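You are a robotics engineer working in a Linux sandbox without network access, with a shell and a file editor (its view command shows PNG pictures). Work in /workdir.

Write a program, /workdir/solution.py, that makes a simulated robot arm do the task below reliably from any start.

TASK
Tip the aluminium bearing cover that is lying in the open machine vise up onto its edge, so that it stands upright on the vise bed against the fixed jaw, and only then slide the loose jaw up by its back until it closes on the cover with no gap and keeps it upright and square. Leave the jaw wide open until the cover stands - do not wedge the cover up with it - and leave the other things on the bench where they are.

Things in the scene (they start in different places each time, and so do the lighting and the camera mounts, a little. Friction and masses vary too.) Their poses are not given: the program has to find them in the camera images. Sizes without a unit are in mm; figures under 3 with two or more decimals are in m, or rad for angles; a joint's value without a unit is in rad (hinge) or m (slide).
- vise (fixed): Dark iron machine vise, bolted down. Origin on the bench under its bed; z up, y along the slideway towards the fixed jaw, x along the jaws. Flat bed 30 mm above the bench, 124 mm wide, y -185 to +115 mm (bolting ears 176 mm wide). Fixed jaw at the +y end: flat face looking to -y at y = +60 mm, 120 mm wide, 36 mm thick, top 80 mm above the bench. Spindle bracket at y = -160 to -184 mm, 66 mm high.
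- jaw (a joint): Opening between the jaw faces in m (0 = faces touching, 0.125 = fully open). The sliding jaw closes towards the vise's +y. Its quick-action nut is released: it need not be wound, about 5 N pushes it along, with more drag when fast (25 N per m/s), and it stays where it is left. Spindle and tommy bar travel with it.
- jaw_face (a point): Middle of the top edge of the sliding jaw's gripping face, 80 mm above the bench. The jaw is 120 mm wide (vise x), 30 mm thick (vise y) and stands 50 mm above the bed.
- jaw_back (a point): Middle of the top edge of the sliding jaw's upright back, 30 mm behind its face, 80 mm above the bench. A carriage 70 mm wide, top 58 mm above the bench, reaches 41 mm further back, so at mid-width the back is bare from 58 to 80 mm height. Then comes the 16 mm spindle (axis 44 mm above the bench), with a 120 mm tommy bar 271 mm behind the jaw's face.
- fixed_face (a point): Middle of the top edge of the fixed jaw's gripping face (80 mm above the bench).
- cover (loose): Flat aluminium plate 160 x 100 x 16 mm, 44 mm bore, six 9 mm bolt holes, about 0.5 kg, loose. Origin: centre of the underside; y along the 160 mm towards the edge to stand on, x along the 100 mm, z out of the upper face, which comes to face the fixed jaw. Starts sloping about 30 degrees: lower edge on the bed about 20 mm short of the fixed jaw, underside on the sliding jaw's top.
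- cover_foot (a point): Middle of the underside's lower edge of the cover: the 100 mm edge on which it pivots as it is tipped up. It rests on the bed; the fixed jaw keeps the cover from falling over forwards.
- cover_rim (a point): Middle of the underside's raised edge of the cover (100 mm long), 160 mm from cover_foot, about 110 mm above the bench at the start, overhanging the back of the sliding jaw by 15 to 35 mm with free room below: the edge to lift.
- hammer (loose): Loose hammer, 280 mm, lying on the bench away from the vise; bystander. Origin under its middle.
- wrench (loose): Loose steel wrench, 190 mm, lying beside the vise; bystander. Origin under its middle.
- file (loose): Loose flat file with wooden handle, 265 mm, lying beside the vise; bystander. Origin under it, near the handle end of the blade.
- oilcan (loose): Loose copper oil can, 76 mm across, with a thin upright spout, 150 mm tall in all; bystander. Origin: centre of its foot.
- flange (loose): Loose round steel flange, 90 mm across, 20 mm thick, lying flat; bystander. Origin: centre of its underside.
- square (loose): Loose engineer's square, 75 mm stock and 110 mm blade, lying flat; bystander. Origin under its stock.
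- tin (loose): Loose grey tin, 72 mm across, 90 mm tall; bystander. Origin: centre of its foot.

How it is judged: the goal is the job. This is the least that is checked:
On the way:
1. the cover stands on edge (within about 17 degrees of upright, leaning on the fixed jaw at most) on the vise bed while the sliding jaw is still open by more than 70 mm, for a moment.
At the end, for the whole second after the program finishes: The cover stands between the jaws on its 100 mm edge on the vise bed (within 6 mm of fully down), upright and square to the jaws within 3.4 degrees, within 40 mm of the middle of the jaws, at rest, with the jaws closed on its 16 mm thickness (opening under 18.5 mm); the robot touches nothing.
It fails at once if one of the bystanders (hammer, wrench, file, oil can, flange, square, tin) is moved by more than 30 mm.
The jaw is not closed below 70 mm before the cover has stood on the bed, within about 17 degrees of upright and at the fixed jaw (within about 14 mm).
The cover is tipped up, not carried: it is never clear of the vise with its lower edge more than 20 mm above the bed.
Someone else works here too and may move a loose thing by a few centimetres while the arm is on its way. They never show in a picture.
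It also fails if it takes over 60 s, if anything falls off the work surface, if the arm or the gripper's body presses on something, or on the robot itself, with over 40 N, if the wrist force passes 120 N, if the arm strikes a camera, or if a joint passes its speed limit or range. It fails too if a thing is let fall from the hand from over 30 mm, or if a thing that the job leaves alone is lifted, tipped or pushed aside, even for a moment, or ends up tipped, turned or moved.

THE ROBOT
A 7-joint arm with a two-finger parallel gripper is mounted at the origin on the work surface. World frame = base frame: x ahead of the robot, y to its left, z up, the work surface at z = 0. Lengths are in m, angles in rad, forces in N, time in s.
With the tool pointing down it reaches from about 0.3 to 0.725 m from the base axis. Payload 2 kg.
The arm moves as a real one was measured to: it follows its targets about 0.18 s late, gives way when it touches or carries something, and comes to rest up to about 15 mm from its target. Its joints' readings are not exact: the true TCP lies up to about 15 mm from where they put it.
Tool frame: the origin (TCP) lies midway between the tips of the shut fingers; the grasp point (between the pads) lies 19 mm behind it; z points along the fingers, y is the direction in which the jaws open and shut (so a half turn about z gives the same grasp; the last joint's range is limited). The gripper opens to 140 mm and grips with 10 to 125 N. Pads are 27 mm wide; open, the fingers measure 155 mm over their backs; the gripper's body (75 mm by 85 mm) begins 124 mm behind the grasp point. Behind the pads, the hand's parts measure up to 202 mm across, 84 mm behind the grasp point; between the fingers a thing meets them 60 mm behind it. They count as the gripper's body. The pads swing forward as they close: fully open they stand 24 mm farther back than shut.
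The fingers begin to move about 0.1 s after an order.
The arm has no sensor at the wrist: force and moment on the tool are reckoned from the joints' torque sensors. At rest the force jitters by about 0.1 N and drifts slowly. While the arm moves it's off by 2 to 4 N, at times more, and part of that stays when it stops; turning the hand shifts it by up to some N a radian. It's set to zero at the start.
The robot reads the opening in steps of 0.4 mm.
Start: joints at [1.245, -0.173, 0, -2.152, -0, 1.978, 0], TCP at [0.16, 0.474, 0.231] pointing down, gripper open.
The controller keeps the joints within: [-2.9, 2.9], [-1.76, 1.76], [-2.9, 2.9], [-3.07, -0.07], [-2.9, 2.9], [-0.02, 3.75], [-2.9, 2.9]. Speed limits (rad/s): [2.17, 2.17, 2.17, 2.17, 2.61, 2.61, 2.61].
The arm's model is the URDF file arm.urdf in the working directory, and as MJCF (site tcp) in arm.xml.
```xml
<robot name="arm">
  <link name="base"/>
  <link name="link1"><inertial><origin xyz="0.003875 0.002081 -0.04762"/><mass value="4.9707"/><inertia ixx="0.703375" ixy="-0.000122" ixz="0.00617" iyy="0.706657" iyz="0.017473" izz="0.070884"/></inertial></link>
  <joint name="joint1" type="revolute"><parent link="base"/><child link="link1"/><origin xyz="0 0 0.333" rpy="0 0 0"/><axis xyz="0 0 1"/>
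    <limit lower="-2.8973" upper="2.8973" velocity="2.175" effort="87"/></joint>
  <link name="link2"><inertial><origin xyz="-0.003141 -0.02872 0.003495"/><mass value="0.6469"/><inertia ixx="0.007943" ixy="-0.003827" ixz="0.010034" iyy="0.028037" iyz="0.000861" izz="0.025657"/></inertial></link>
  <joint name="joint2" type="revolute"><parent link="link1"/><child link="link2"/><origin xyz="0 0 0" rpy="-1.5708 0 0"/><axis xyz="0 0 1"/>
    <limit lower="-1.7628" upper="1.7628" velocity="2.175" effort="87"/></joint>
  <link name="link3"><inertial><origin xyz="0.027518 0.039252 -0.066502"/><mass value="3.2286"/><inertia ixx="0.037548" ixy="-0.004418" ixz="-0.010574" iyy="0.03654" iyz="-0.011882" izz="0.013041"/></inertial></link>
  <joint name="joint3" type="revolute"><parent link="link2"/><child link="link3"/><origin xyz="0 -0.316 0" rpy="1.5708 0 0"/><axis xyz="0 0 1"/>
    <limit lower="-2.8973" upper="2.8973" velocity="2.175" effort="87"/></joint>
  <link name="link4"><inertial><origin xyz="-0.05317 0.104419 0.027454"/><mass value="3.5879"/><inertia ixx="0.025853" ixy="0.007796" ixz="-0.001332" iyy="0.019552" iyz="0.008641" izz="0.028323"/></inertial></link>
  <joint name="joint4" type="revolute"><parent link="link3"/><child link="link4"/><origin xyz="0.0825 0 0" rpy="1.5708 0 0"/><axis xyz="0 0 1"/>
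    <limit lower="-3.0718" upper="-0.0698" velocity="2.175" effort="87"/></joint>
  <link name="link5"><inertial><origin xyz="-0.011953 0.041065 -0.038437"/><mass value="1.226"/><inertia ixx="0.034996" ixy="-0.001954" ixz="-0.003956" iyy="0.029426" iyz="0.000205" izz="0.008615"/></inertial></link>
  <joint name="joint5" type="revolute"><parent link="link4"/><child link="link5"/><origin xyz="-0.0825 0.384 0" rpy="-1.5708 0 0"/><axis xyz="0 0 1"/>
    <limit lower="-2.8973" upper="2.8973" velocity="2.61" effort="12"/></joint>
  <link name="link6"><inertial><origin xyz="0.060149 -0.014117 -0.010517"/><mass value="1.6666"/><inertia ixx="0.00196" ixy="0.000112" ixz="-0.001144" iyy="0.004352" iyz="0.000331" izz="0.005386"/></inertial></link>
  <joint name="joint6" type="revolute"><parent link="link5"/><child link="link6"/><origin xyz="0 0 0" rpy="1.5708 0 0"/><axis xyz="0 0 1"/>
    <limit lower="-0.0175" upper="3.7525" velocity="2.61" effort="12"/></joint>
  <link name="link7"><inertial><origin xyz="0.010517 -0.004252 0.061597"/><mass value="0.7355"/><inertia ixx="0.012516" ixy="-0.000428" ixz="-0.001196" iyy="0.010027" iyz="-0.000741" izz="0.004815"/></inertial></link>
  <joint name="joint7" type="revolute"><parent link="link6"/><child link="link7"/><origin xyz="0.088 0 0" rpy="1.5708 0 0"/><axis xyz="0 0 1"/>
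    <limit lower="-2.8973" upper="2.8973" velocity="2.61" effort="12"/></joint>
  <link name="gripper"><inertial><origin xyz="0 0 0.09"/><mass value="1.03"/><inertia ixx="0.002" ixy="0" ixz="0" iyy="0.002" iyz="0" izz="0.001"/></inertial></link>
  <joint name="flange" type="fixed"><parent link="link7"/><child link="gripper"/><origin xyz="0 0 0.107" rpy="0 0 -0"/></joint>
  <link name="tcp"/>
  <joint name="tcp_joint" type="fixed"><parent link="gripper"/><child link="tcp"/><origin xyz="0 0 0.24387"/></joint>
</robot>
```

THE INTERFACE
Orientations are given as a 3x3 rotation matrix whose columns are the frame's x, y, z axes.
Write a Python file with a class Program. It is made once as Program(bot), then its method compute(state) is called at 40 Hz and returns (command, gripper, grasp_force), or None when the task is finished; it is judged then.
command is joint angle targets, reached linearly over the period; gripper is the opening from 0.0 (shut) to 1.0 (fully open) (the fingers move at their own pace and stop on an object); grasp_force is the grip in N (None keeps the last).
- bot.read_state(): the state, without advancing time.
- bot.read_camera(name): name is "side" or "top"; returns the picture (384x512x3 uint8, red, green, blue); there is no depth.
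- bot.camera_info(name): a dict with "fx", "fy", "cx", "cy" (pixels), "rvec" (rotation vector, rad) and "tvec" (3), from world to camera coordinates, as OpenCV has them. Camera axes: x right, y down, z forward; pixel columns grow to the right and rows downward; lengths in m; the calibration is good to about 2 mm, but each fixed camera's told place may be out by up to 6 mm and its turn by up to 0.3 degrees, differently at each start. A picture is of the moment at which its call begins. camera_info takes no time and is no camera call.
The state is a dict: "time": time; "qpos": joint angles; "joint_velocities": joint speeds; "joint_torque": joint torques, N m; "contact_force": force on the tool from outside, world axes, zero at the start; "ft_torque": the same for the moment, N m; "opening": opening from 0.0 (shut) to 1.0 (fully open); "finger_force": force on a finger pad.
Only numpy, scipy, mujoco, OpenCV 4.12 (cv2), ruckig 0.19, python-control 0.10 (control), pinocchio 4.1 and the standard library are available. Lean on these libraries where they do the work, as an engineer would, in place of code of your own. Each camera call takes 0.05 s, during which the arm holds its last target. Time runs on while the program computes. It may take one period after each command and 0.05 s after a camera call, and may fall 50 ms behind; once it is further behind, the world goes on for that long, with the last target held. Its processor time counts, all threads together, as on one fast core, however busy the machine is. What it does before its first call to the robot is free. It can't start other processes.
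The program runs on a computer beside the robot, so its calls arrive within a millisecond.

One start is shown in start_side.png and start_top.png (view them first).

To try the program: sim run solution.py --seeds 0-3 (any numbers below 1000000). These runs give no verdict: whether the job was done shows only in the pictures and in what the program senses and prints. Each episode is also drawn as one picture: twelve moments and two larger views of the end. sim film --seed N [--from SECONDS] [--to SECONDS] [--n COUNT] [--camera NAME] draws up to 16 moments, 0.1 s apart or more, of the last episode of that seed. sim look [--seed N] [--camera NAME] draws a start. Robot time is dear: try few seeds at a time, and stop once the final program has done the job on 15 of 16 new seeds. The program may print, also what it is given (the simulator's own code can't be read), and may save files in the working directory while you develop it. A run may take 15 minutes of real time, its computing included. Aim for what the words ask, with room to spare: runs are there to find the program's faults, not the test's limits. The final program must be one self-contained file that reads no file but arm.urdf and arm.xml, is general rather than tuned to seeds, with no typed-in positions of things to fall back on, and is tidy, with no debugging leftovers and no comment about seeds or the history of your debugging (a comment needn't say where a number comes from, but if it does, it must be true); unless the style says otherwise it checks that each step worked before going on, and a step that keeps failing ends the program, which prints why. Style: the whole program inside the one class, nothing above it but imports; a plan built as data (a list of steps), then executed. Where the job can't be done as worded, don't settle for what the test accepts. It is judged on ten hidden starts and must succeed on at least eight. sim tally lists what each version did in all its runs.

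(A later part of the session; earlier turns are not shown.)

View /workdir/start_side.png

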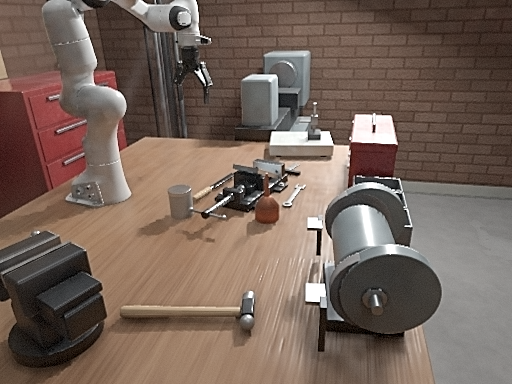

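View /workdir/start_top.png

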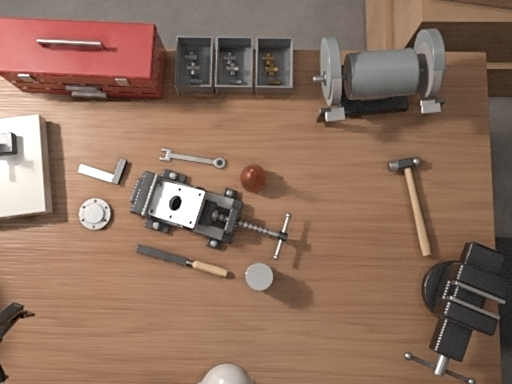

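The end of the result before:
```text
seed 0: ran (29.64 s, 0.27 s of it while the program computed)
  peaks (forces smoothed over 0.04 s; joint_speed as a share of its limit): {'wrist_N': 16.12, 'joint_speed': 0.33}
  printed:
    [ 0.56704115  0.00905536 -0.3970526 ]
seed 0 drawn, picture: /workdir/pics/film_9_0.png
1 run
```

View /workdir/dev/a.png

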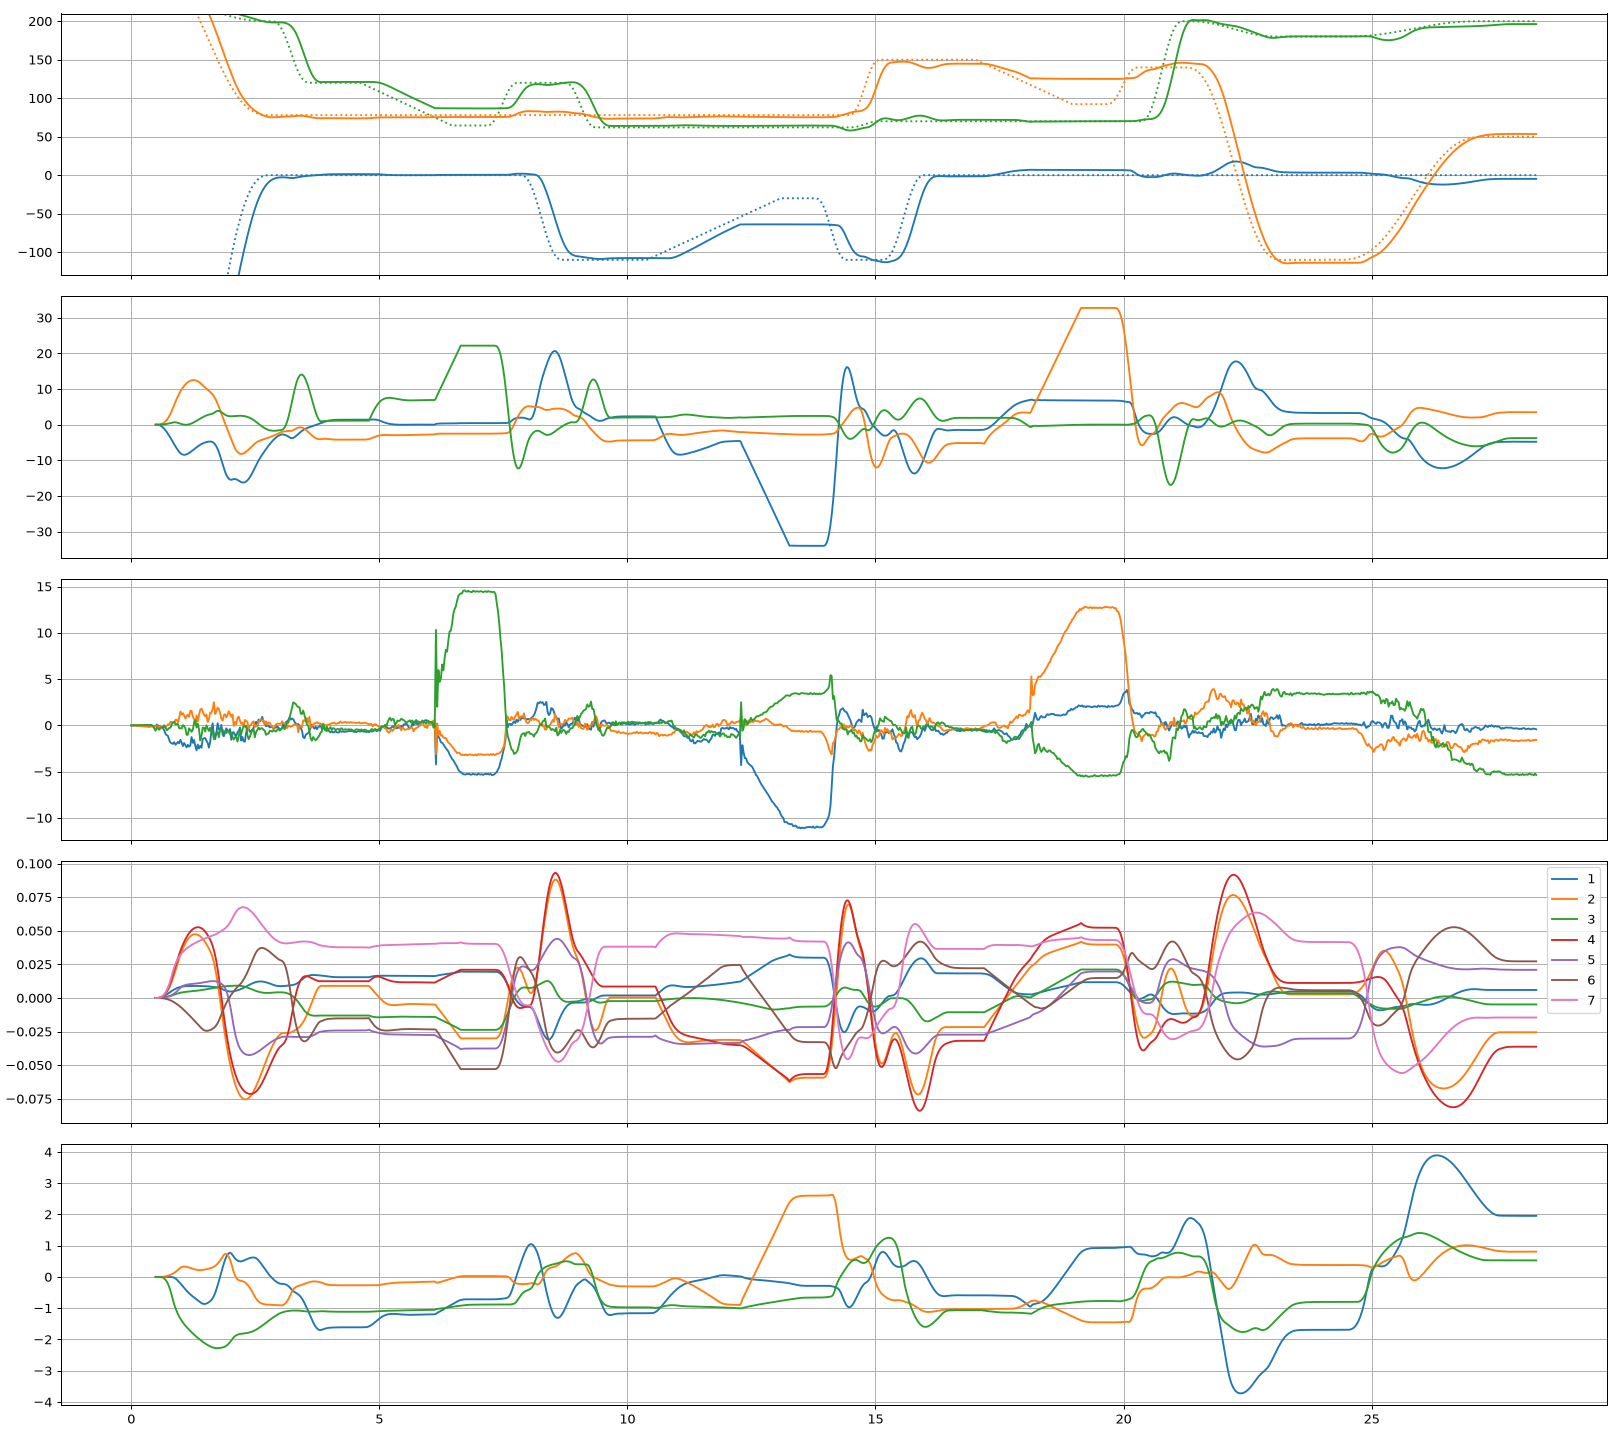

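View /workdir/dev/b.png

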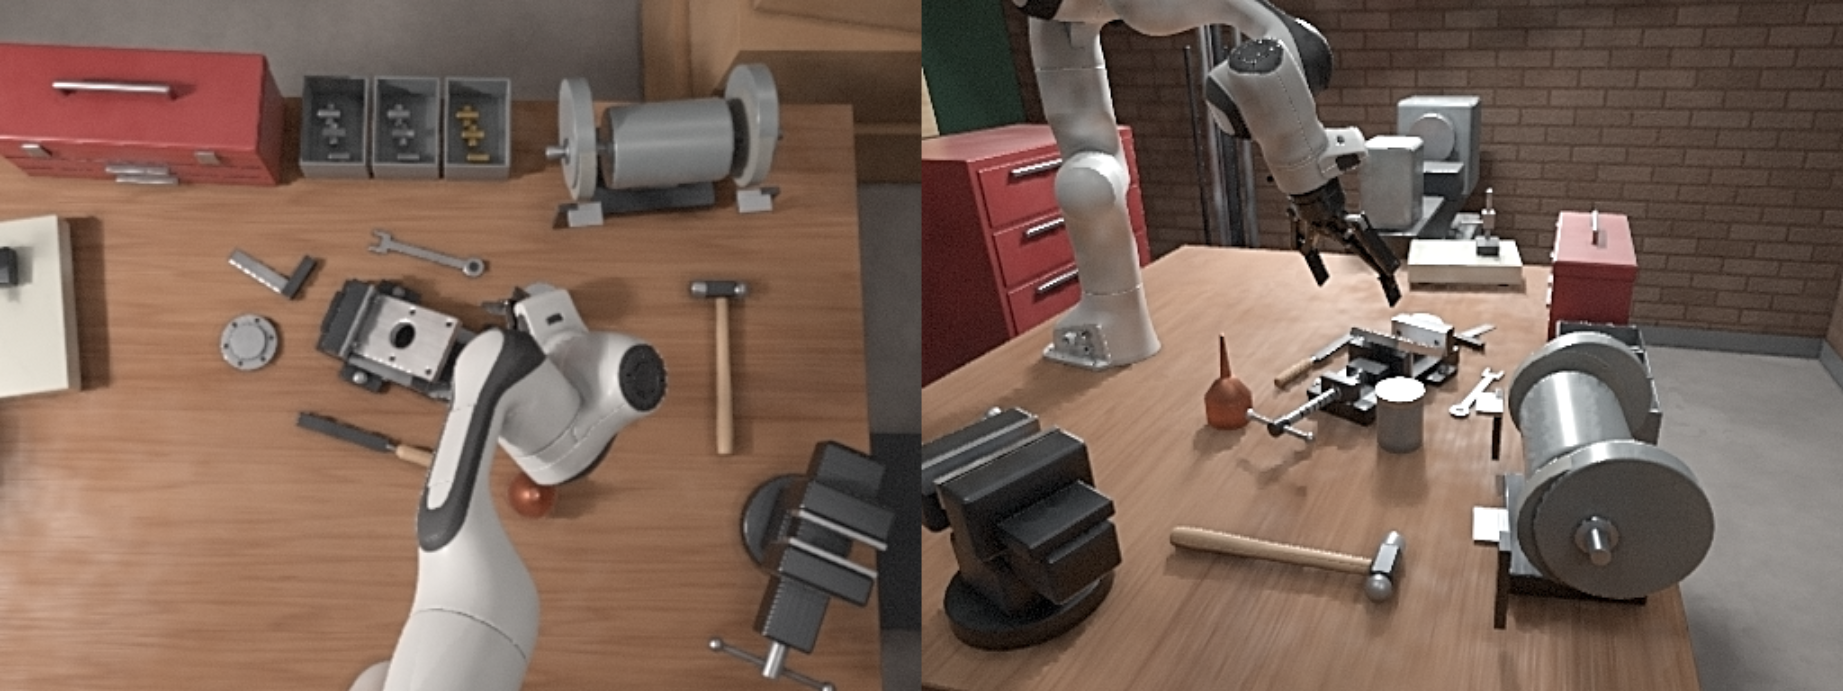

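```bash
cd /workdir; cat > solution.py <<'E'
import itertools

import cv2
import mujoco
import numpy as np
from scipy.optimize import minimize
from scipy.spatial.transform import Rotation


class Program:
    """Stands the bearing cover up in the vise, then pushes the loose jaw shut on it.

    The top camera finds the vise and the cover, and three touches on the fixed jaw tie
    that picture to the arm's own readings. The hand grips the cover's sides near the rim
    and turns it about its foot; the shut fingers then push the jaw by its back.

    Poses are in the vise's frame, in m and rad. A hand's tilt is about the vise's x axis:
    0 points straight down, positive points towards the fixed jaw.
    """

    # The vise.
    BED_Z = 0.030
    CARRIAGE_Z = 0.058
    JAW_TOP_Z = 0.080
    JAW_HALF_WIDTH = 0.060
    JAW_THICKNESS = 0.030
    FIXED_FACE_Y = 0.060
    FIXED_BACK_Y = 0.096
    SPINDLE_Z = 0.044
    BAR_BEHIND_FACE = 0.271
    # Its outline as boxes: half width, y from, y to, z from, z to.
    VISE_BOXES = [(0.062, -0.185, 0.108, 0.0, 0.030),
                  (0.038, 0.096, 0.108, 0.0, 0.060),
                  (0.060, 0.060, 0.096, 0.030, 0.080),
                  (0.088, -0.010, 0.060, 0.0, 0.014),
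                  (0.088, -0.162, -0.122, 0.0, 0.014),
                  (0.035, -0.184, -0.160, 0.030, 0.066)]

    # The cover. Its frame here has its origin at the foot, y from rim to foot, z out of the upper face.
    WIDTH, LENGTH, THICKNESS = 0.100, 0.160, 0.016
    BORE_RADIUS = 0.022
    HOLE_X, HOLE_Y = 0.039, 0.068

    # The hand.
    STROKE = 0.140
    PAD_HALF_WIDTH = 0.0135
    FINGER_THICKNESS = 0.0075
    GRIP_FORCE = 80.0
    TCP_ON_COVER = np.array([0.0, -0.118, 0.005])
    TILT_ON_COVER = np.radians(68)
    PUSH_TILT = np.radians(8)

    # The arm.
    PERIOD = 0.025
    LAG = 0.2
    P_GAIN, I_GAIN = 0.6, 3.0
    TRIM_LIMIT = np.array([0.025, 0.025, 0.025, 0.1, 0.1, 0.1])
    MAX_JOINT_SPEED = 1.6
    X, Y, Z = np.eye(3)

    TRIES = 3

    class StepFailed(Exception):
        """A step found that it had not worked."""

    def __init__(self, bot):
        self.model = mujoco.MjModel.from_xml_path("arm.xml")
        self.data = mujoco.MjData(self.model)
        self.bot = bot
        self.state = bot.read_state()
        self.command = np.array(self.state["qpos"])
        self.gripper = 1.0
        self.vise = None            # x, y and yaw on the bench, as the top camera sees them
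        self.offset = np.zeros(3)   # where the arm feels the vise, less where the camera sees it
        self.opening = None         # of the jaws
        self.cover = None           # foot and rotation
        self.goal = None            # position and rotation wanted of the TCP
        self.expected = None        # the goal, delayed by the arm's lag
        self.trim = np.zeros(6)     # the servo's integral term
        self.servoed = np.ones(6)   # 0 on the axes along which the arm is left soft

        # Name, action, and the step to go back to if it fails.
        self.plan = [
            ("find the vise", self._find_vise, "find the vise"),
            ("feel the fixed jaw", self._feel_fixed_jaw, "feel the fixed jaw"),
            ("find the cover", self._find_cover, "find the cover"),
            ("grip the cover", self._grip_cover, "find the cover"),
            ("tip the cover up", self._tip_cover, "find the cover"),
            ("let go", self._let_go, "let go"),
            ("see that it stands", self._check_standing, "find the cover"),
            ("push the jaw shut", self._push_jaw, "push the jaw shut"),
            ("see that it is clamped", self._check_clamped, "push the jaw shut"),
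        ]
        self.job = self._execute()

    def compute(self, state):
        self.state = state
        try:
            next(self.job)
        except StopIteration:
            return None
        if self.goal is not None:
            self._servo()
        return self.command.copy(), self.gripper, self.GRIP_FORCE

    def _execute(self):
        """Runs the plan. Like the steps and moves below, it yields once per control period."""
        names = [name for name, _, _ in self.plan]
        failures = dict.fromkeys(names, 0)
        index = 0
        while index < len(self.plan):
            name, action, fallback = self.plan[index]
            try:
                yield from action()
                index += 1
            except self.StepFailed as reason:
                failures[name] += 1
                print(f"Could not {name}: {reason}.")
                yield from self._back_off()
                if failures[name] == self.TRIES:
                    print(f"Giving up: '{name}' failed {self.TRIES} times.")
                    return
                index = names.index(fallback)
        print("Done: the cover stands clamped in the vise.")

    def _require(self, condition, reason):
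        if not condition:
            raise self.StepFailed(reason)

    # ------------------------------------------------------------------ steps

    def _find_vise(self):
        yield
        picture, camera = self._look("top")
        metal = self._metal_map(picture)
        guess = self._search_vise(metal, camera)
        opening, _ = self._measure_opening(metal, camera, guess)
        vise, match = self._fit_vise(metal, camera, guess, opening)
        self._require(match > 0.5, f"nothing matches its outline (best {match:.2f})")
        self.opening, contrast = self._measure_opening(metal, camera, vise)
        self._require(contrast > 0.2, "its tommy bar is not to be seen")
        self._require(self.opening > 0.075, f"its jaws are only {self.opening * 1e3:.0f} mm open")
        self.vise = vise
        self._hold_here()

    def _feel_fixed_jaw(self):
        """Touches the top, a side and the back of the fixed jaw, each touch correcting one axis."""
        self.gripper = 0.0
        down = self._hand(0.0)
        middle = (self.FIXED_FACE_Y + self.FIXED_BACK_Y) / 2
        side = -self.JAW_HALF_WIDTH - self.FINGER_THICKNESS
        back = self.FIXED_BACK_Y + self.PAD_HALF_WIDTH
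        top, low, clear = self.JAW_TOP_Z, self.JAW_TOP_Z - 0.012, 0.032
        # Way there, direction of the touch, and where the TCP should then be. The last touch is beside the jaw's rib.
        touches = [
            ([(-0.025, middle, top + 0.1), (-0.025, middle, top + 0.025)], -self.Z, top),
            ([(-0.025, middle, top + 0.02), (side - clear, middle, top + 0.02), (side - clear, middle, low)], self.X, side),
            ([(side - 0.015, middle, low), (side - 0.015, back + clear, low), (side + 0.012, back + clear, low)], -self.Y, back),
        ]
        for way, direction, place in touches:
            yield from self._move(way, down)
            yield from self._settle(0.004)
            touched = yield from self._press(direction, 0.075, force=6.0)
            self._require(touched, "the fingers met nothing")
            axis = np.abs(direction).argmax()
            self._shift_frame(axis, self._tcp()[0][axis] - place)
            self._require(abs(self.offset[axis]) < 0.03, "it is not where the camera saw it")
            self._hold_here()
        yield from self._move([(side + 0.012, back + 0.015, low + 0.005), (side + 0.02, back + 0.01, 0.14)], down)

    def _find_cover(self):
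        """Looks from just behind the cover, as late as possible, since it may have been moved."""
        self.gripper = 1.0
        yield from self._move([(0.0, 0.0, 0.2), (0.0, -0.125, 0.175)], self._hand(np.radians(40)))
        yield from self._wait(0.2)
        self.cover, match = self._fit_lying_cover(*self._look("top"))
        print("cover", self.cover[0], self.cover[1].as_euler("XZY", degrees=True), match, self.offset)
        self._require(match > 0.3, f"it is not lying in the vise (best match {match:.2f})")

    def _grip_cover(self):
        position, hand = self._grip_pose(*self.cover)
        yield from self._move([position - hand.apply(0.035 * self.Z)], hand)
        yield from self._settle(0.004)
        yield from self._move([position], hand, max_force=12.0)
        yield from self._settle(0.002)
        self.servoed[:] = 0
        yield from self._set_fingers(0.6)
        self._require(self._holds_cover(), f"the fingers stopped at {self._finger_gap() * 1e3:.0f} mm")

    def _tip_cover(self):
        """Turns the cover about its foot, which stays on the bed, and slides it flush with the fixed jaw."""
        foot, turn = self.cover
        # The grip may have drawn the hand aside a little: start from where it is.
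        foot = foot + self.X * (self._tcp()[0] - self._grip_pose(foot, turn)[0])
        end = np.array([0.0, self.FIXED_FACE_Y - self.THICKNESS - 0.003, self.BED_Z])
        swing = (Rotation.from_euler("x", -np.pi / 2) * turn.inv()).as_rotvec()
        self.servoed[:] = 1
        self.servoed[2] = 0
        self.trim[2] = 0.0
        for s in self._ease(3.5):
            self.goal = self._grip_pose(foot + min(1.5 * s, 1.0) * (end - foot), Rotation.from_rotvec(s * swing) * turn)
            yield
            self._require(np.linalg.norm(self._force()) < 40, "it jammed")
        yield from self._wait(0.4)
        upright = self.goal[0]
        self._require((yield from self._press(-self.Z, 0.025, force=4.0, speed=0.02)), "its foot is not on the bed")
        self._require((yield from self._press(self.Y, 0.03, force=7.0, speed=0.02)), "it did not meet the fixed jaw")
        print("seat", self._tcp()[0] - upright, (self._tcp()[1]*self.goal[1].inv()).as_rotvec(degrees=True))
        self._require(self._holds_cover(), "it slipped from the fingers")
        self._require(np.linalg.norm(self._tcp()[0] - upright) < 0.018, "it stopped short of standing")

    def _let_go(self):
        position, hand = self._tcp()
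        self.servoed[:] = 0
        yield from self._move([(position + self.goal[0]) / 2], self.goal[1])
        yield from self._set_fingers(1.0)
        self._require(self._finger_gap() > self.WIDTH + 0.02, "the fingers did not open")
        self._hold_here()
        yield from self._move([position - hand.apply(0.06 * self.Z), (0.0, 0.15, 0.28)], hand)

    def _check_standing(self):
        yield from self._wait(0.2)
        self._look("top"); self._look("side")

    def _push_jaw(self):
        hand = self._hand(self.PUSH_TILT)
        behind = self.JAW_THICKNESS + self.PAD_HALF_WIDTH
        start = self.FIXED_FACE_Y - self.opening - behind - 0.014
        shut = self.FIXED_FACE_Y - self.THICKNESS - behind
        height = self.CARRIAGE_Z + 0.009
        self.gripper = 0.0
        yield from self._move([(0.0, 0.03, 0.27), (0.0, start, 0.23), (0.0, start, self.JAW_TOP_Z + 0.025)], hand)
        yield from self._settle(0.004)
        yield from self._move([(0.0, start, height)], hand, max_force=12.0)
        yield from self._settle(0.002)
        stopped = yield from self._press(self.Y, shut - start + 0.07, force=20.0, speed=0.04)
        gap = shut - self._tcp()[0][1]
        print("push", gap, self._tcp()[0], self._force())
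        self.opening = self.THICKNESS + max(gap, 0.0)
        self._require(stopped and abs(gap) < 0.008, f"the fingers ended {gap * 1e3:.0f} mm short of the shut position")
        yield from self._wait(0.3)
        self._hold_here()
        yield from self._move([(0.0, shut - 0.02, height + 0.005), (0.0, shut - 0.03, 0.26)], hand)

    def _check_clamped(self):
        yield from self._move([(0.0, 0.15, 0.28)], self._hand(np.radians(-20)))
        yield from self._wait(0.3)
        picture, camera = self._look("top")
        self._look("side")
        print("opening", self._measure_opening(self._metal_map(picture), camera, self.vise))

    def _back_off(self):
        """After a failure: lets go of whatever is held and lifts the hand clear of the vise."""
        if self.goal is None:
            return
        self._hold_here()
        if self.gripper > 0.0:
            yield from self._set_fingers(1.0)
        position, hand = self.goal
        clear = position - hand.apply(0.04 * self.Z)
        yield from self._move([clear, (clear[0], clear[1], max(clear[2], 0.24))], hand)

    # ------------------------------------------------------------------ moves

    def _hand(self, tilt):
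        """The hand's rotation at a tilt, with the fingers opening along the jaws."""
        s, c = np.sin(tilt), np.cos(tilt)
        return Rotation.from_matrix([[0, 1, 0], [c, 0, s], [s, 0, -c]])

    def _grip_pose(self, foot, turn):
        return foot + turn.apply(self.TCP_ON_COVER), turn * self._hand(self.TILT_ON_COVER)

    def _ease(self, duration):
        """Minimum-jerk progress from 0 to 1, one value per period."""
        s = np.linspace(0, 1, int(duration / self.PERIOD) + 1)[1:]
        return s ** 3 * (10 - 15 * s + 6 * s ** 2)

    def _wait(self, duration):
        for _ in range(round(duration / self.PERIOD)):
            yield

    def _move(self, waypoints, rotation, max_force=25.0):
        """Moves through the waypoints without stopping, turning the hand on the way. Fails if it meets something."""
        start, start_rotation = self.goal
        points = np.vstack([start, *waypoints])
        along = np.r_[0, np.cumsum(np.linalg.norm(np.diff(points, axis=0), axis=1))]
        swing = (rotation * start_rotation.inv()).as_rotvec()
        duration = max(0.3 + 2.6 * np.sqrt(along[-1]), 2.0 * np.linalg.norm(swing))
        rest = self._force()
        for s in self._ease(duration):
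            position = np.array([np.interp(s * along[-1], along, column) for column in points.T])
            self.goal = position, Rotation.from_rotvec(s * swing) * start_rotation
            yield
            force = self._force()
            self._require(min(np.linalg.norm(force - rest), np.linalg.norm(force)) < max_force, "the hand met something")

    def _settle(self, tolerance):
        """Waits until the TCP has been within the tolerance of its goal for a few periods."""
        near = 0
        for _ in self._wait(1.5):
            yield
            distance = np.linalg.norm(self.goal[0] - self._tcp()[0])
            near = near + 1 if distance < tolerance else 0
            if near == 4:
                return
        self._require(distance < 0.008, f"the hand stayed {distance * 1e3:.0f} mm from its goal")

    def _press(self, direction, reach, force, speed=0.035):
        """Advances, soft along the direction, until the force is felt (True) or the reach is used up (False)."""
        self.servoed[:3] *= 1 - np.abs(direction)
        rest, felt = self._force(), 0
        for _ in self._wait(reach / speed):
            self.goal = self.goal[0] + direction * speed * self.PERIOD, self.goal[1]
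            yield
            felt = felt + 1 if (rest - self._force()) @ direction > force else 0
            if felt == 3:
                return True
        return False

    def _set_fingers(self, opening):
        """Orders an opening and waits until the fingers have stopped."""
        self.gripper = opening
        gaps = []
        for _ in self._wait(2.0):
            yield
            gaps.append(self._finger_gap())
            if len(gaps) > 14 and np.ptp(gaps[-7:]) < 0.0005:
                return

    def _finger_gap(self):
        return self.state["opening"] * self.STROKE

    def _holds_cover(self):
        return abs(self._finger_gap() - self.WIDTH) < 0.006

    # ------------------------------------------------------------------ the arm

    def _vise_rotation(self):
        return Rotation.from_euler("z", self.vise[2])

    def _force(self):
        return self._vise_rotation().inv().apply(self.state["contact_force"])

    def _forward(self, joints):
        self.data.qpos[:] = joints
        mujoco.mj_kinematics(self.model, self.data)
        site = self.data.site("tcp")
        return site.xpos.copy(), Rotation.from_matrix(site.xmat.reshape(3, 3))

    def _tcp(self):
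        position, rotation = self._forward(self.state["qpos"])
        to_vise = self._vise_rotation().inv()
        return to_vise.apply(position - (*self.vise[:2], 0.0)) - self.offset, to_vise * rotation

    def _hold_here(self):
        """Makes the present pose the goal, which eases any pressure, and servoes on all axes again."""
        self.goal = self.expected = self._tcp()
        self.servoed[:] = 1

    def _shift_frame(self, axis, error):
        self.offset[axis] += error

    def _servo(self):
        """Sets the joint targets: the goal, plus a PI correction for the arm's friction and sag."""
        def difference(a, b):
            return np.r_[a[0] - b[0], (a[1] * b[1].inv()).as_rotvec()]

        def moved(pose, step):
            return pose[0] + step[:3], Rotation.from_rotvec(step[3:]) * pose[1]

        error = self.servoed * difference(self.expected, self._tcp())
        self.expected = moved(self.expected, difference(self.goal, self.expected) * self.PERIOD / self.LAG)
        self.trim = np.clip(self.trim + self.I_GAIN * self.PERIOD * error, -self.TRIM_LIMIT, self.TRIM_LIMIT)
        position, rotation = moved(self.goal, self.trim + self.P_GAIN * error)
        target = self._placed(self.vise, position + self.offset), self._vise_rotation() * rotation

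        joints, jacobian = self.command.copy(), np.zeros((6, 7))
        for _ in range(2):
            miss = difference(target, self._forward(joints))
            mujoco.mj_comPos(self.model, self.data)
            mujoco.mj_jacSite(self.model, self.data, jacobian[:3], jacobian[3:], self.model.site("tcp").id)
            joints += jacobian.T @ np.linalg.solve(jacobian @ jacobian.T + 1e-3 * np.eye(6), miss)
        step = joints - self.command
        step /= max(1.0, np.abs(step).max() / (self.MAX_JOINT_SPEED * self.PERIOD))
        lower, upper = self.model.jnt_range.T
        self.command = np.clip(self.command + step, lower + 0.05, upper - 0.05)

    # ------------------------------------------------------------------ the cameras

    def _look(self, name):
        return self.bot.read_camera(name), self.bot.camera_info(name)

    @staticmethod
    def _placed(vise, points):
        """Points of the vise's frame in the world."""
        return points @ Rotation.from_euler("z", vise[2]).as_matrix().T + (vise[0], vise[1], 0.0)

    @staticmethod
    def _project(camera, points):
        c = points @ cv2.Rodrigues(camera["rvec"])[0].T + camera["tvec"]
        return c[..., :2] / c[..., 2:] * (camera["fx"], camera["fy"]) + (camera["cx"], camera["cy"])

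    def _sample(self, image, camera, points):
        """The image's values at an (n, m, 3) array of world points."""
        return cv2.remap(image, self._project(camera, points).astype(np.float32), None, cv2.INTER_LINEAR)

    @staticmethod
    def _metal_map(picture):
        """1 where the picture is grey, 0 where it has the bench's brown, lit or shaded."""
        rgb = cv2.GaussianBlur(picture.astype(np.float32), (0, 0), 0.6)
        warmth = (rgb[..., 0] - rgb[..., 2]) / (rgb.sum(axis=2) + 15)
        return np.clip((0.9 - warmth / np.median(warmth)) / 0.6, 0, 1)

    def _search_vise(self, metal, camera):
        """Rough x, y and yaw: a template of bed and spindle, tried at all yaws on a plan of the arm's reach."""
        cell = 0.005
        xs, ys = np.arange(0.15, 0.9, cell), np.arange(-0.6, 0.6, cell)
        plan = self._sample(metal, camera, np.stack(np.broadcast_arrays(xs, ys[:, None], self.SPINDLE_Z), axis=-1))
        u, v = np.meshgrid(*2 * [np.arange(-62, 63) * cell])
        found = []
        for yaw in np.radians(np.arange(-180, 180, 4)):
            x = np.abs(u * np.cos(yaw) + v * np.sin(yaw))
            y = v * np.cos(yaw) - u * np.sin(yaw)
            bed, spindle = (y > -0.185) & (y < 0.105), (y > -0.3) & (y < -0.195)
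            template = (bed * (1.0 * (x < 0.062) - 1.5 * ((x > 0.07) & (x < 0.11)))
                        + spindle * (4.0 * (x < 0.008) - 2.0 * ((x > 0.015) & (x < 0.04))))
            response = cv2.filter2D(plan, -1, template.astype(np.float32), borderType=cv2.BORDER_CONSTANT)
            _, score, _, (column, row) = cv2.minMaxLoc(response)
            found.append((score, xs[column], ys[row], yaw))
        return np.array(max(found)[1:])

    def _fit_vise(self, metal, camera, guess, opening):
        """Refines x, y and yaw by matching the vise's outline. Also returns the match, 1 at best."""
        bar_y = self.FIXED_FACE_Y - self.BAR_BEHIND_FACE - opening
        boxes = self.VISE_BOXES + [(0.007, bar_y, -0.184, self.SPINDLE_Z, self.SPINDLE_Z)]
        corners = np.array([list(itertools.product((-w, w), (y0, y1), (z0, z1))) for w, y0, y1, z0, z1 in boxes])
        pixels = self._project(camera, self._placed(guess, corners)).reshape(-1, 2).astype(int)
        low, high = np.maximum(pixels.min(axis=0) - 8, 0), pixels.max(axis=0) + 8
        seen = metal[low[1]:high[1], low[0]:high[0]]
        zoom = 4

        def outline(vise):
            canvas = np.zeros(np.multiply(seen.shape, zoom), np.uint8)
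            for box in (self._project(camera, self._placed(vise, corners)) - low + 0.5) * zoom - 0.5:
                cv2.fillConvexPoly(canvas, cv2.convexHull(np.rint(box * 16).astype(np.int32)), 255, cv2.LINE_8, 4)
            small = cv2.resize(canvas, seen.shape[::-1], interpolation=cv2.INTER_AREA)
            return cv2.GaussianBlur(small.astype(np.float32) / 255, (0, 0), 0.7)

        simplex = guess + np.vstack([np.zeros(3), np.diag([0.004, 0.004, 0.02])])
        vise = minimize(lambda pose: np.square(outline(pose) - seen).sum(), guess, method="Nelder-Mead",
                        options=dict(initial_simplex=simplex, xatol=2e-4, fatol=0.2, maxfev=150)).x
        inside = outline(vise) > 0.5
        around = (cv2.dilate(inside.astype(np.uint8), np.ones((9, 9))) > 0) & ~inside
        return vise, seen[inside].mean() - seen[around].mean()

    def _measure_opening(self, metal, camera, vise):
        """The jaws' opening, from where the tommy bar is. Also returns the bar's contrast."""
        openings = np.arange(0.0, 0.135, 0.0005)
        arm = np.linspace(0.018, 0.055, 12)

        def bar(shift):
            ys = self.FIXED_FACE_Y - self.BAR_BEHIND_FACE - openings + shift
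            points = np.stack(np.broadcast_arrays(np.r_[-arm, arm], ys[:, None], self.SPINDLE_Z), axis=-1)
            return self._sample(metal, camera, self._placed(vise, points)).mean(axis=1)

        contrast = (bar(-0.003) + bar(0.0) + bar(0.003)) / 3 - np.maximum(bar(-0.011), bar(0.011))
        return openings[contrast.argmax()], contrast.max()

    def _match_cover(self, picture, camera, feet, turns, face_z):
        """For each candidate pose, how well the picture shows the edges, bore and bolt holes of one face (1 at best)."""
        image = np.log(cv2.GaussianBlur(picture.astype(np.float32), (0, 0), 0.6) + 25)
        angles = np.linspace(0, 2 * np.pi, 16, endpoint=False)
        ring = np.c_[np.cos(angles), np.sin(angles)]
        middle = -self.LENGTH / 2
        # Points on the edges, each with its normal.
        edges = np.array([(s * self.WIDTH / 2, y, s, 0) for s in (-1, 1) for y in np.linspace(-0.155, -0.02, 14)]
                         + [(x, -self.LENGTH, 0, 1) for x in np.linspace(-0.045, 0.045, 10)]
                         + [(self.BORE_RADIUS * c, middle + self.BORE_RADIUS * s, c, s) for c, s in ring])
        holes = np.array([(i * self.HOLE_X, middle + j * self.HOLE_Y) for i in (-1, 1) for j in (-1, 0, 1)])
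        matrices = turns.as_matrix().transpose(0, 2, 1)

        def seen_at(points):
            points = np.c_[points, np.full(len(points), face_z)]
            return self._sample(image, camera, self._placed(self.vise, points @ matrices + feet[:, None]))

        step = seen_at(edges[:, :2] + 0.0025 * edges[:, 2:]) - seen_at(edges[:, :2] - 0.0025 * edges[:, 2:])
        darkness = np.mean([seen_at(holes + 0.008 * way) for way in ring[::4]], axis=0) - seen_at(holes)
        return (0.6 * np.tanh(np.linalg.norm(step, axis=2) / 0.7).mean(axis=1)
                + 0.4 * np.tanh(darkness.mean(axis=2) / 0.4).mean(axis=1))

    def _fit_lying_cover(self, picture, camera):
        """The pose of the cover as it lies on the bed and the loose jaw's edge, and how well it matches."""
        def try_out(candidates):
            x, y, skew = candidates.T
            lift = self.WIDTH / 4 * np.abs(skew)  # a skewed cover rests on one corner of its foot
            slope = np.arctan2(self.JAW_TOP_Z - self.BED_Z - lift, y - self.FIXED_FACE_Y + self.opening)
            feet, turns = np.c_[x, y, self.BED_Z + lift], Rotation.from_euler("XZ", np.c_[-slope, skew])
            return feet, turns, self._match_cover(picture, camera, feet, turns, self.THICKNESS)

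        coarse = np.array(list(itertools.product(np.arange(-0.045, 0.046, 0.003), np.arange(0.010, 0.056, 0.003),
                                                 np.radians(np.arange(-16, 17, 2)))))
        nudges = np.array(list(itertools.product(range(-2, 3), repeat=3))) * (0.0008, 0.0008, 0.008)
        shortlist = coarse[np.argsort(try_out(coarse)[2])[-8:]]
        feet, turns, matches = try_out((shortlist[:, None] + nudges).reshape(-1, 3))
        best = matches.argmax()
        return (feet[best], turns[best]), matches[best]
E
cat > dev/reach.py <<'E'
import sys,itertools,numpy as np,mujoco
sys.path.insert(0,'.');from solution import Program
from scipy.spatial.transform import Rotation as Ro
np.set_printoptions(precision=2,suppress=True,linewidth=200)
class B:
    def read_state(s):return dict(qpos=np.array([1.245,-.173,0,-2.152,0,1.978,0]),contact_force=np.zeros(3))
for v in itertools.product((.48,.62),(-.03,.2),(-.45,.45)):
    p=Program(B());p.vise=np.array(v);p._hold_here();Q=[];E=[]
    def go(w,r):
        for _ in itertools.chain(p._move(w,r),p._wait(.5)):
            q=p.command.copy();p._servo();p.state['qpos']=p.state['qpos']+(p.command-p.state['qpos'])*.125;Q.append(p.state['qpos'])
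        E.append(np.linalg.norm(p._tcp()[0]-p.goal[0]))
    def occ(pts):
        p._forward(p.state['qpos']);X=p.data.xpos;cam=np.array([.345,-.095,1.47])
        S=np.vstack([np.linspace(X[a],X[b],15) for a,b in((2,4),(4,5),(6,7),(7,8))]);r=9
        for P in p._placed(p.vise,np.array(pts)):
            d=(P-cam)/np.linalg.norm(P-cam);r=min(r,np.linalg.norm(np.cross(S-cam,d),axis=1).min())
        return round(r,3)
    go([(-.025,.078,.1)],p._hand(0));go([(-.055,.14,.07)],p._hand(0));go([(0,-.125,.175)],p._hand(.7));o1=occ([(x,-.09,.12) for x in(-.05,.05)]);q1=Q[-1]
    go([(0,-.05,.09)],p._hand(.7));go([(0,.05,.15)],p._hand(-.38));go([(0,.15,.28)],p._hand(-.38));o2=occ([(x,y,z) for x in(-.05,.05) for y,z in((.06,.19),(-.23,.04))])
    go([(0,-.1,.23)],p._hand(.14));go([(0,-.1,.07)],p._hand(.14))
    Q=np.array(Q);print(v,o1,o2,round(max(E),4),Q.min(0),Q.max(0),abs(np.diff(Q,axis=0)).max()*40)
E
python dev/reach.py
```

```text
(0.48, -0.03, -0.45) 0.188 0.172 0.002 [ 0.64 -0.65 -1.57 -2.58 -0.37  1.5  -1.78] [ 1.24  0.33 -0.   -1.48  0.12  2.46 -0.  ] 1.0472062200620125
(0.48, -0.03, 0.45) 0.178 0.195 0.0127 [ 0.93 -0.98 -2.16 -2.74 -0.76  1.28 -2.19] [ 2.06 -0.17 -0.   -1.14 -0.    2.37 -0.  ] 1.587489278072578
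(0.48, 0.2, -0.45) 0.151 0.133 0.0196 [ 0.6  -0.72 -1.23 -2.84 -0.27  1.05 -1.66] [ 1.24  0.89 -0.   -0.51  0.54  2.89 -0.  ] 1.5968894348673324
(0.48, 0.2, 0.45) 0.077 0.229 0.0011 [ 0.47 -0.22 -0.95 -2.45 -0.39  1.46 -2.55] [ 1.34  0.48 -0.   -1.69  0.87  2.41 -0.  ] 1.4877529058832994
(0.62, -0.03, -0.45) 0.175 0.159 0.0358 [ 0.08 -0.26 -1.07 -2.35 -0.08  1.19 -2.25] [ 1.24  0.9  -0.   -0.62  1.07  2.29 -0.  ] 1.5825440864148632
(0.62, -0.03, 0.45) 0.184 0.089 0.5762 [-1.41 -0.33 -0.91 -2.44 -0.44  0.06 -2.85] [ 1.24  1.71  0.48 -0.12  1.49  2.38 -0.  ] 1.5819733797717284
(0.62, 0.2, -0.45) 0.136 0.155 0.1354 [ 0.37 -0.17 -0.62 -2.36 -0.02  1.06 -2.06] [ 1.24  1.1  -0.   -0.47  1.22  2.47 -0.  ] 1.5908981203553996
(0.62, 0.2, 0.45) 0.127 0.232 0.0021 [-0.04 -0.18 -0.6  -2.23 -0.18  1.25 -2.33] [ 1.24  0.98 -0.   -0.73  0.8   2.29 -0.  ] 1.4753264958814327
```

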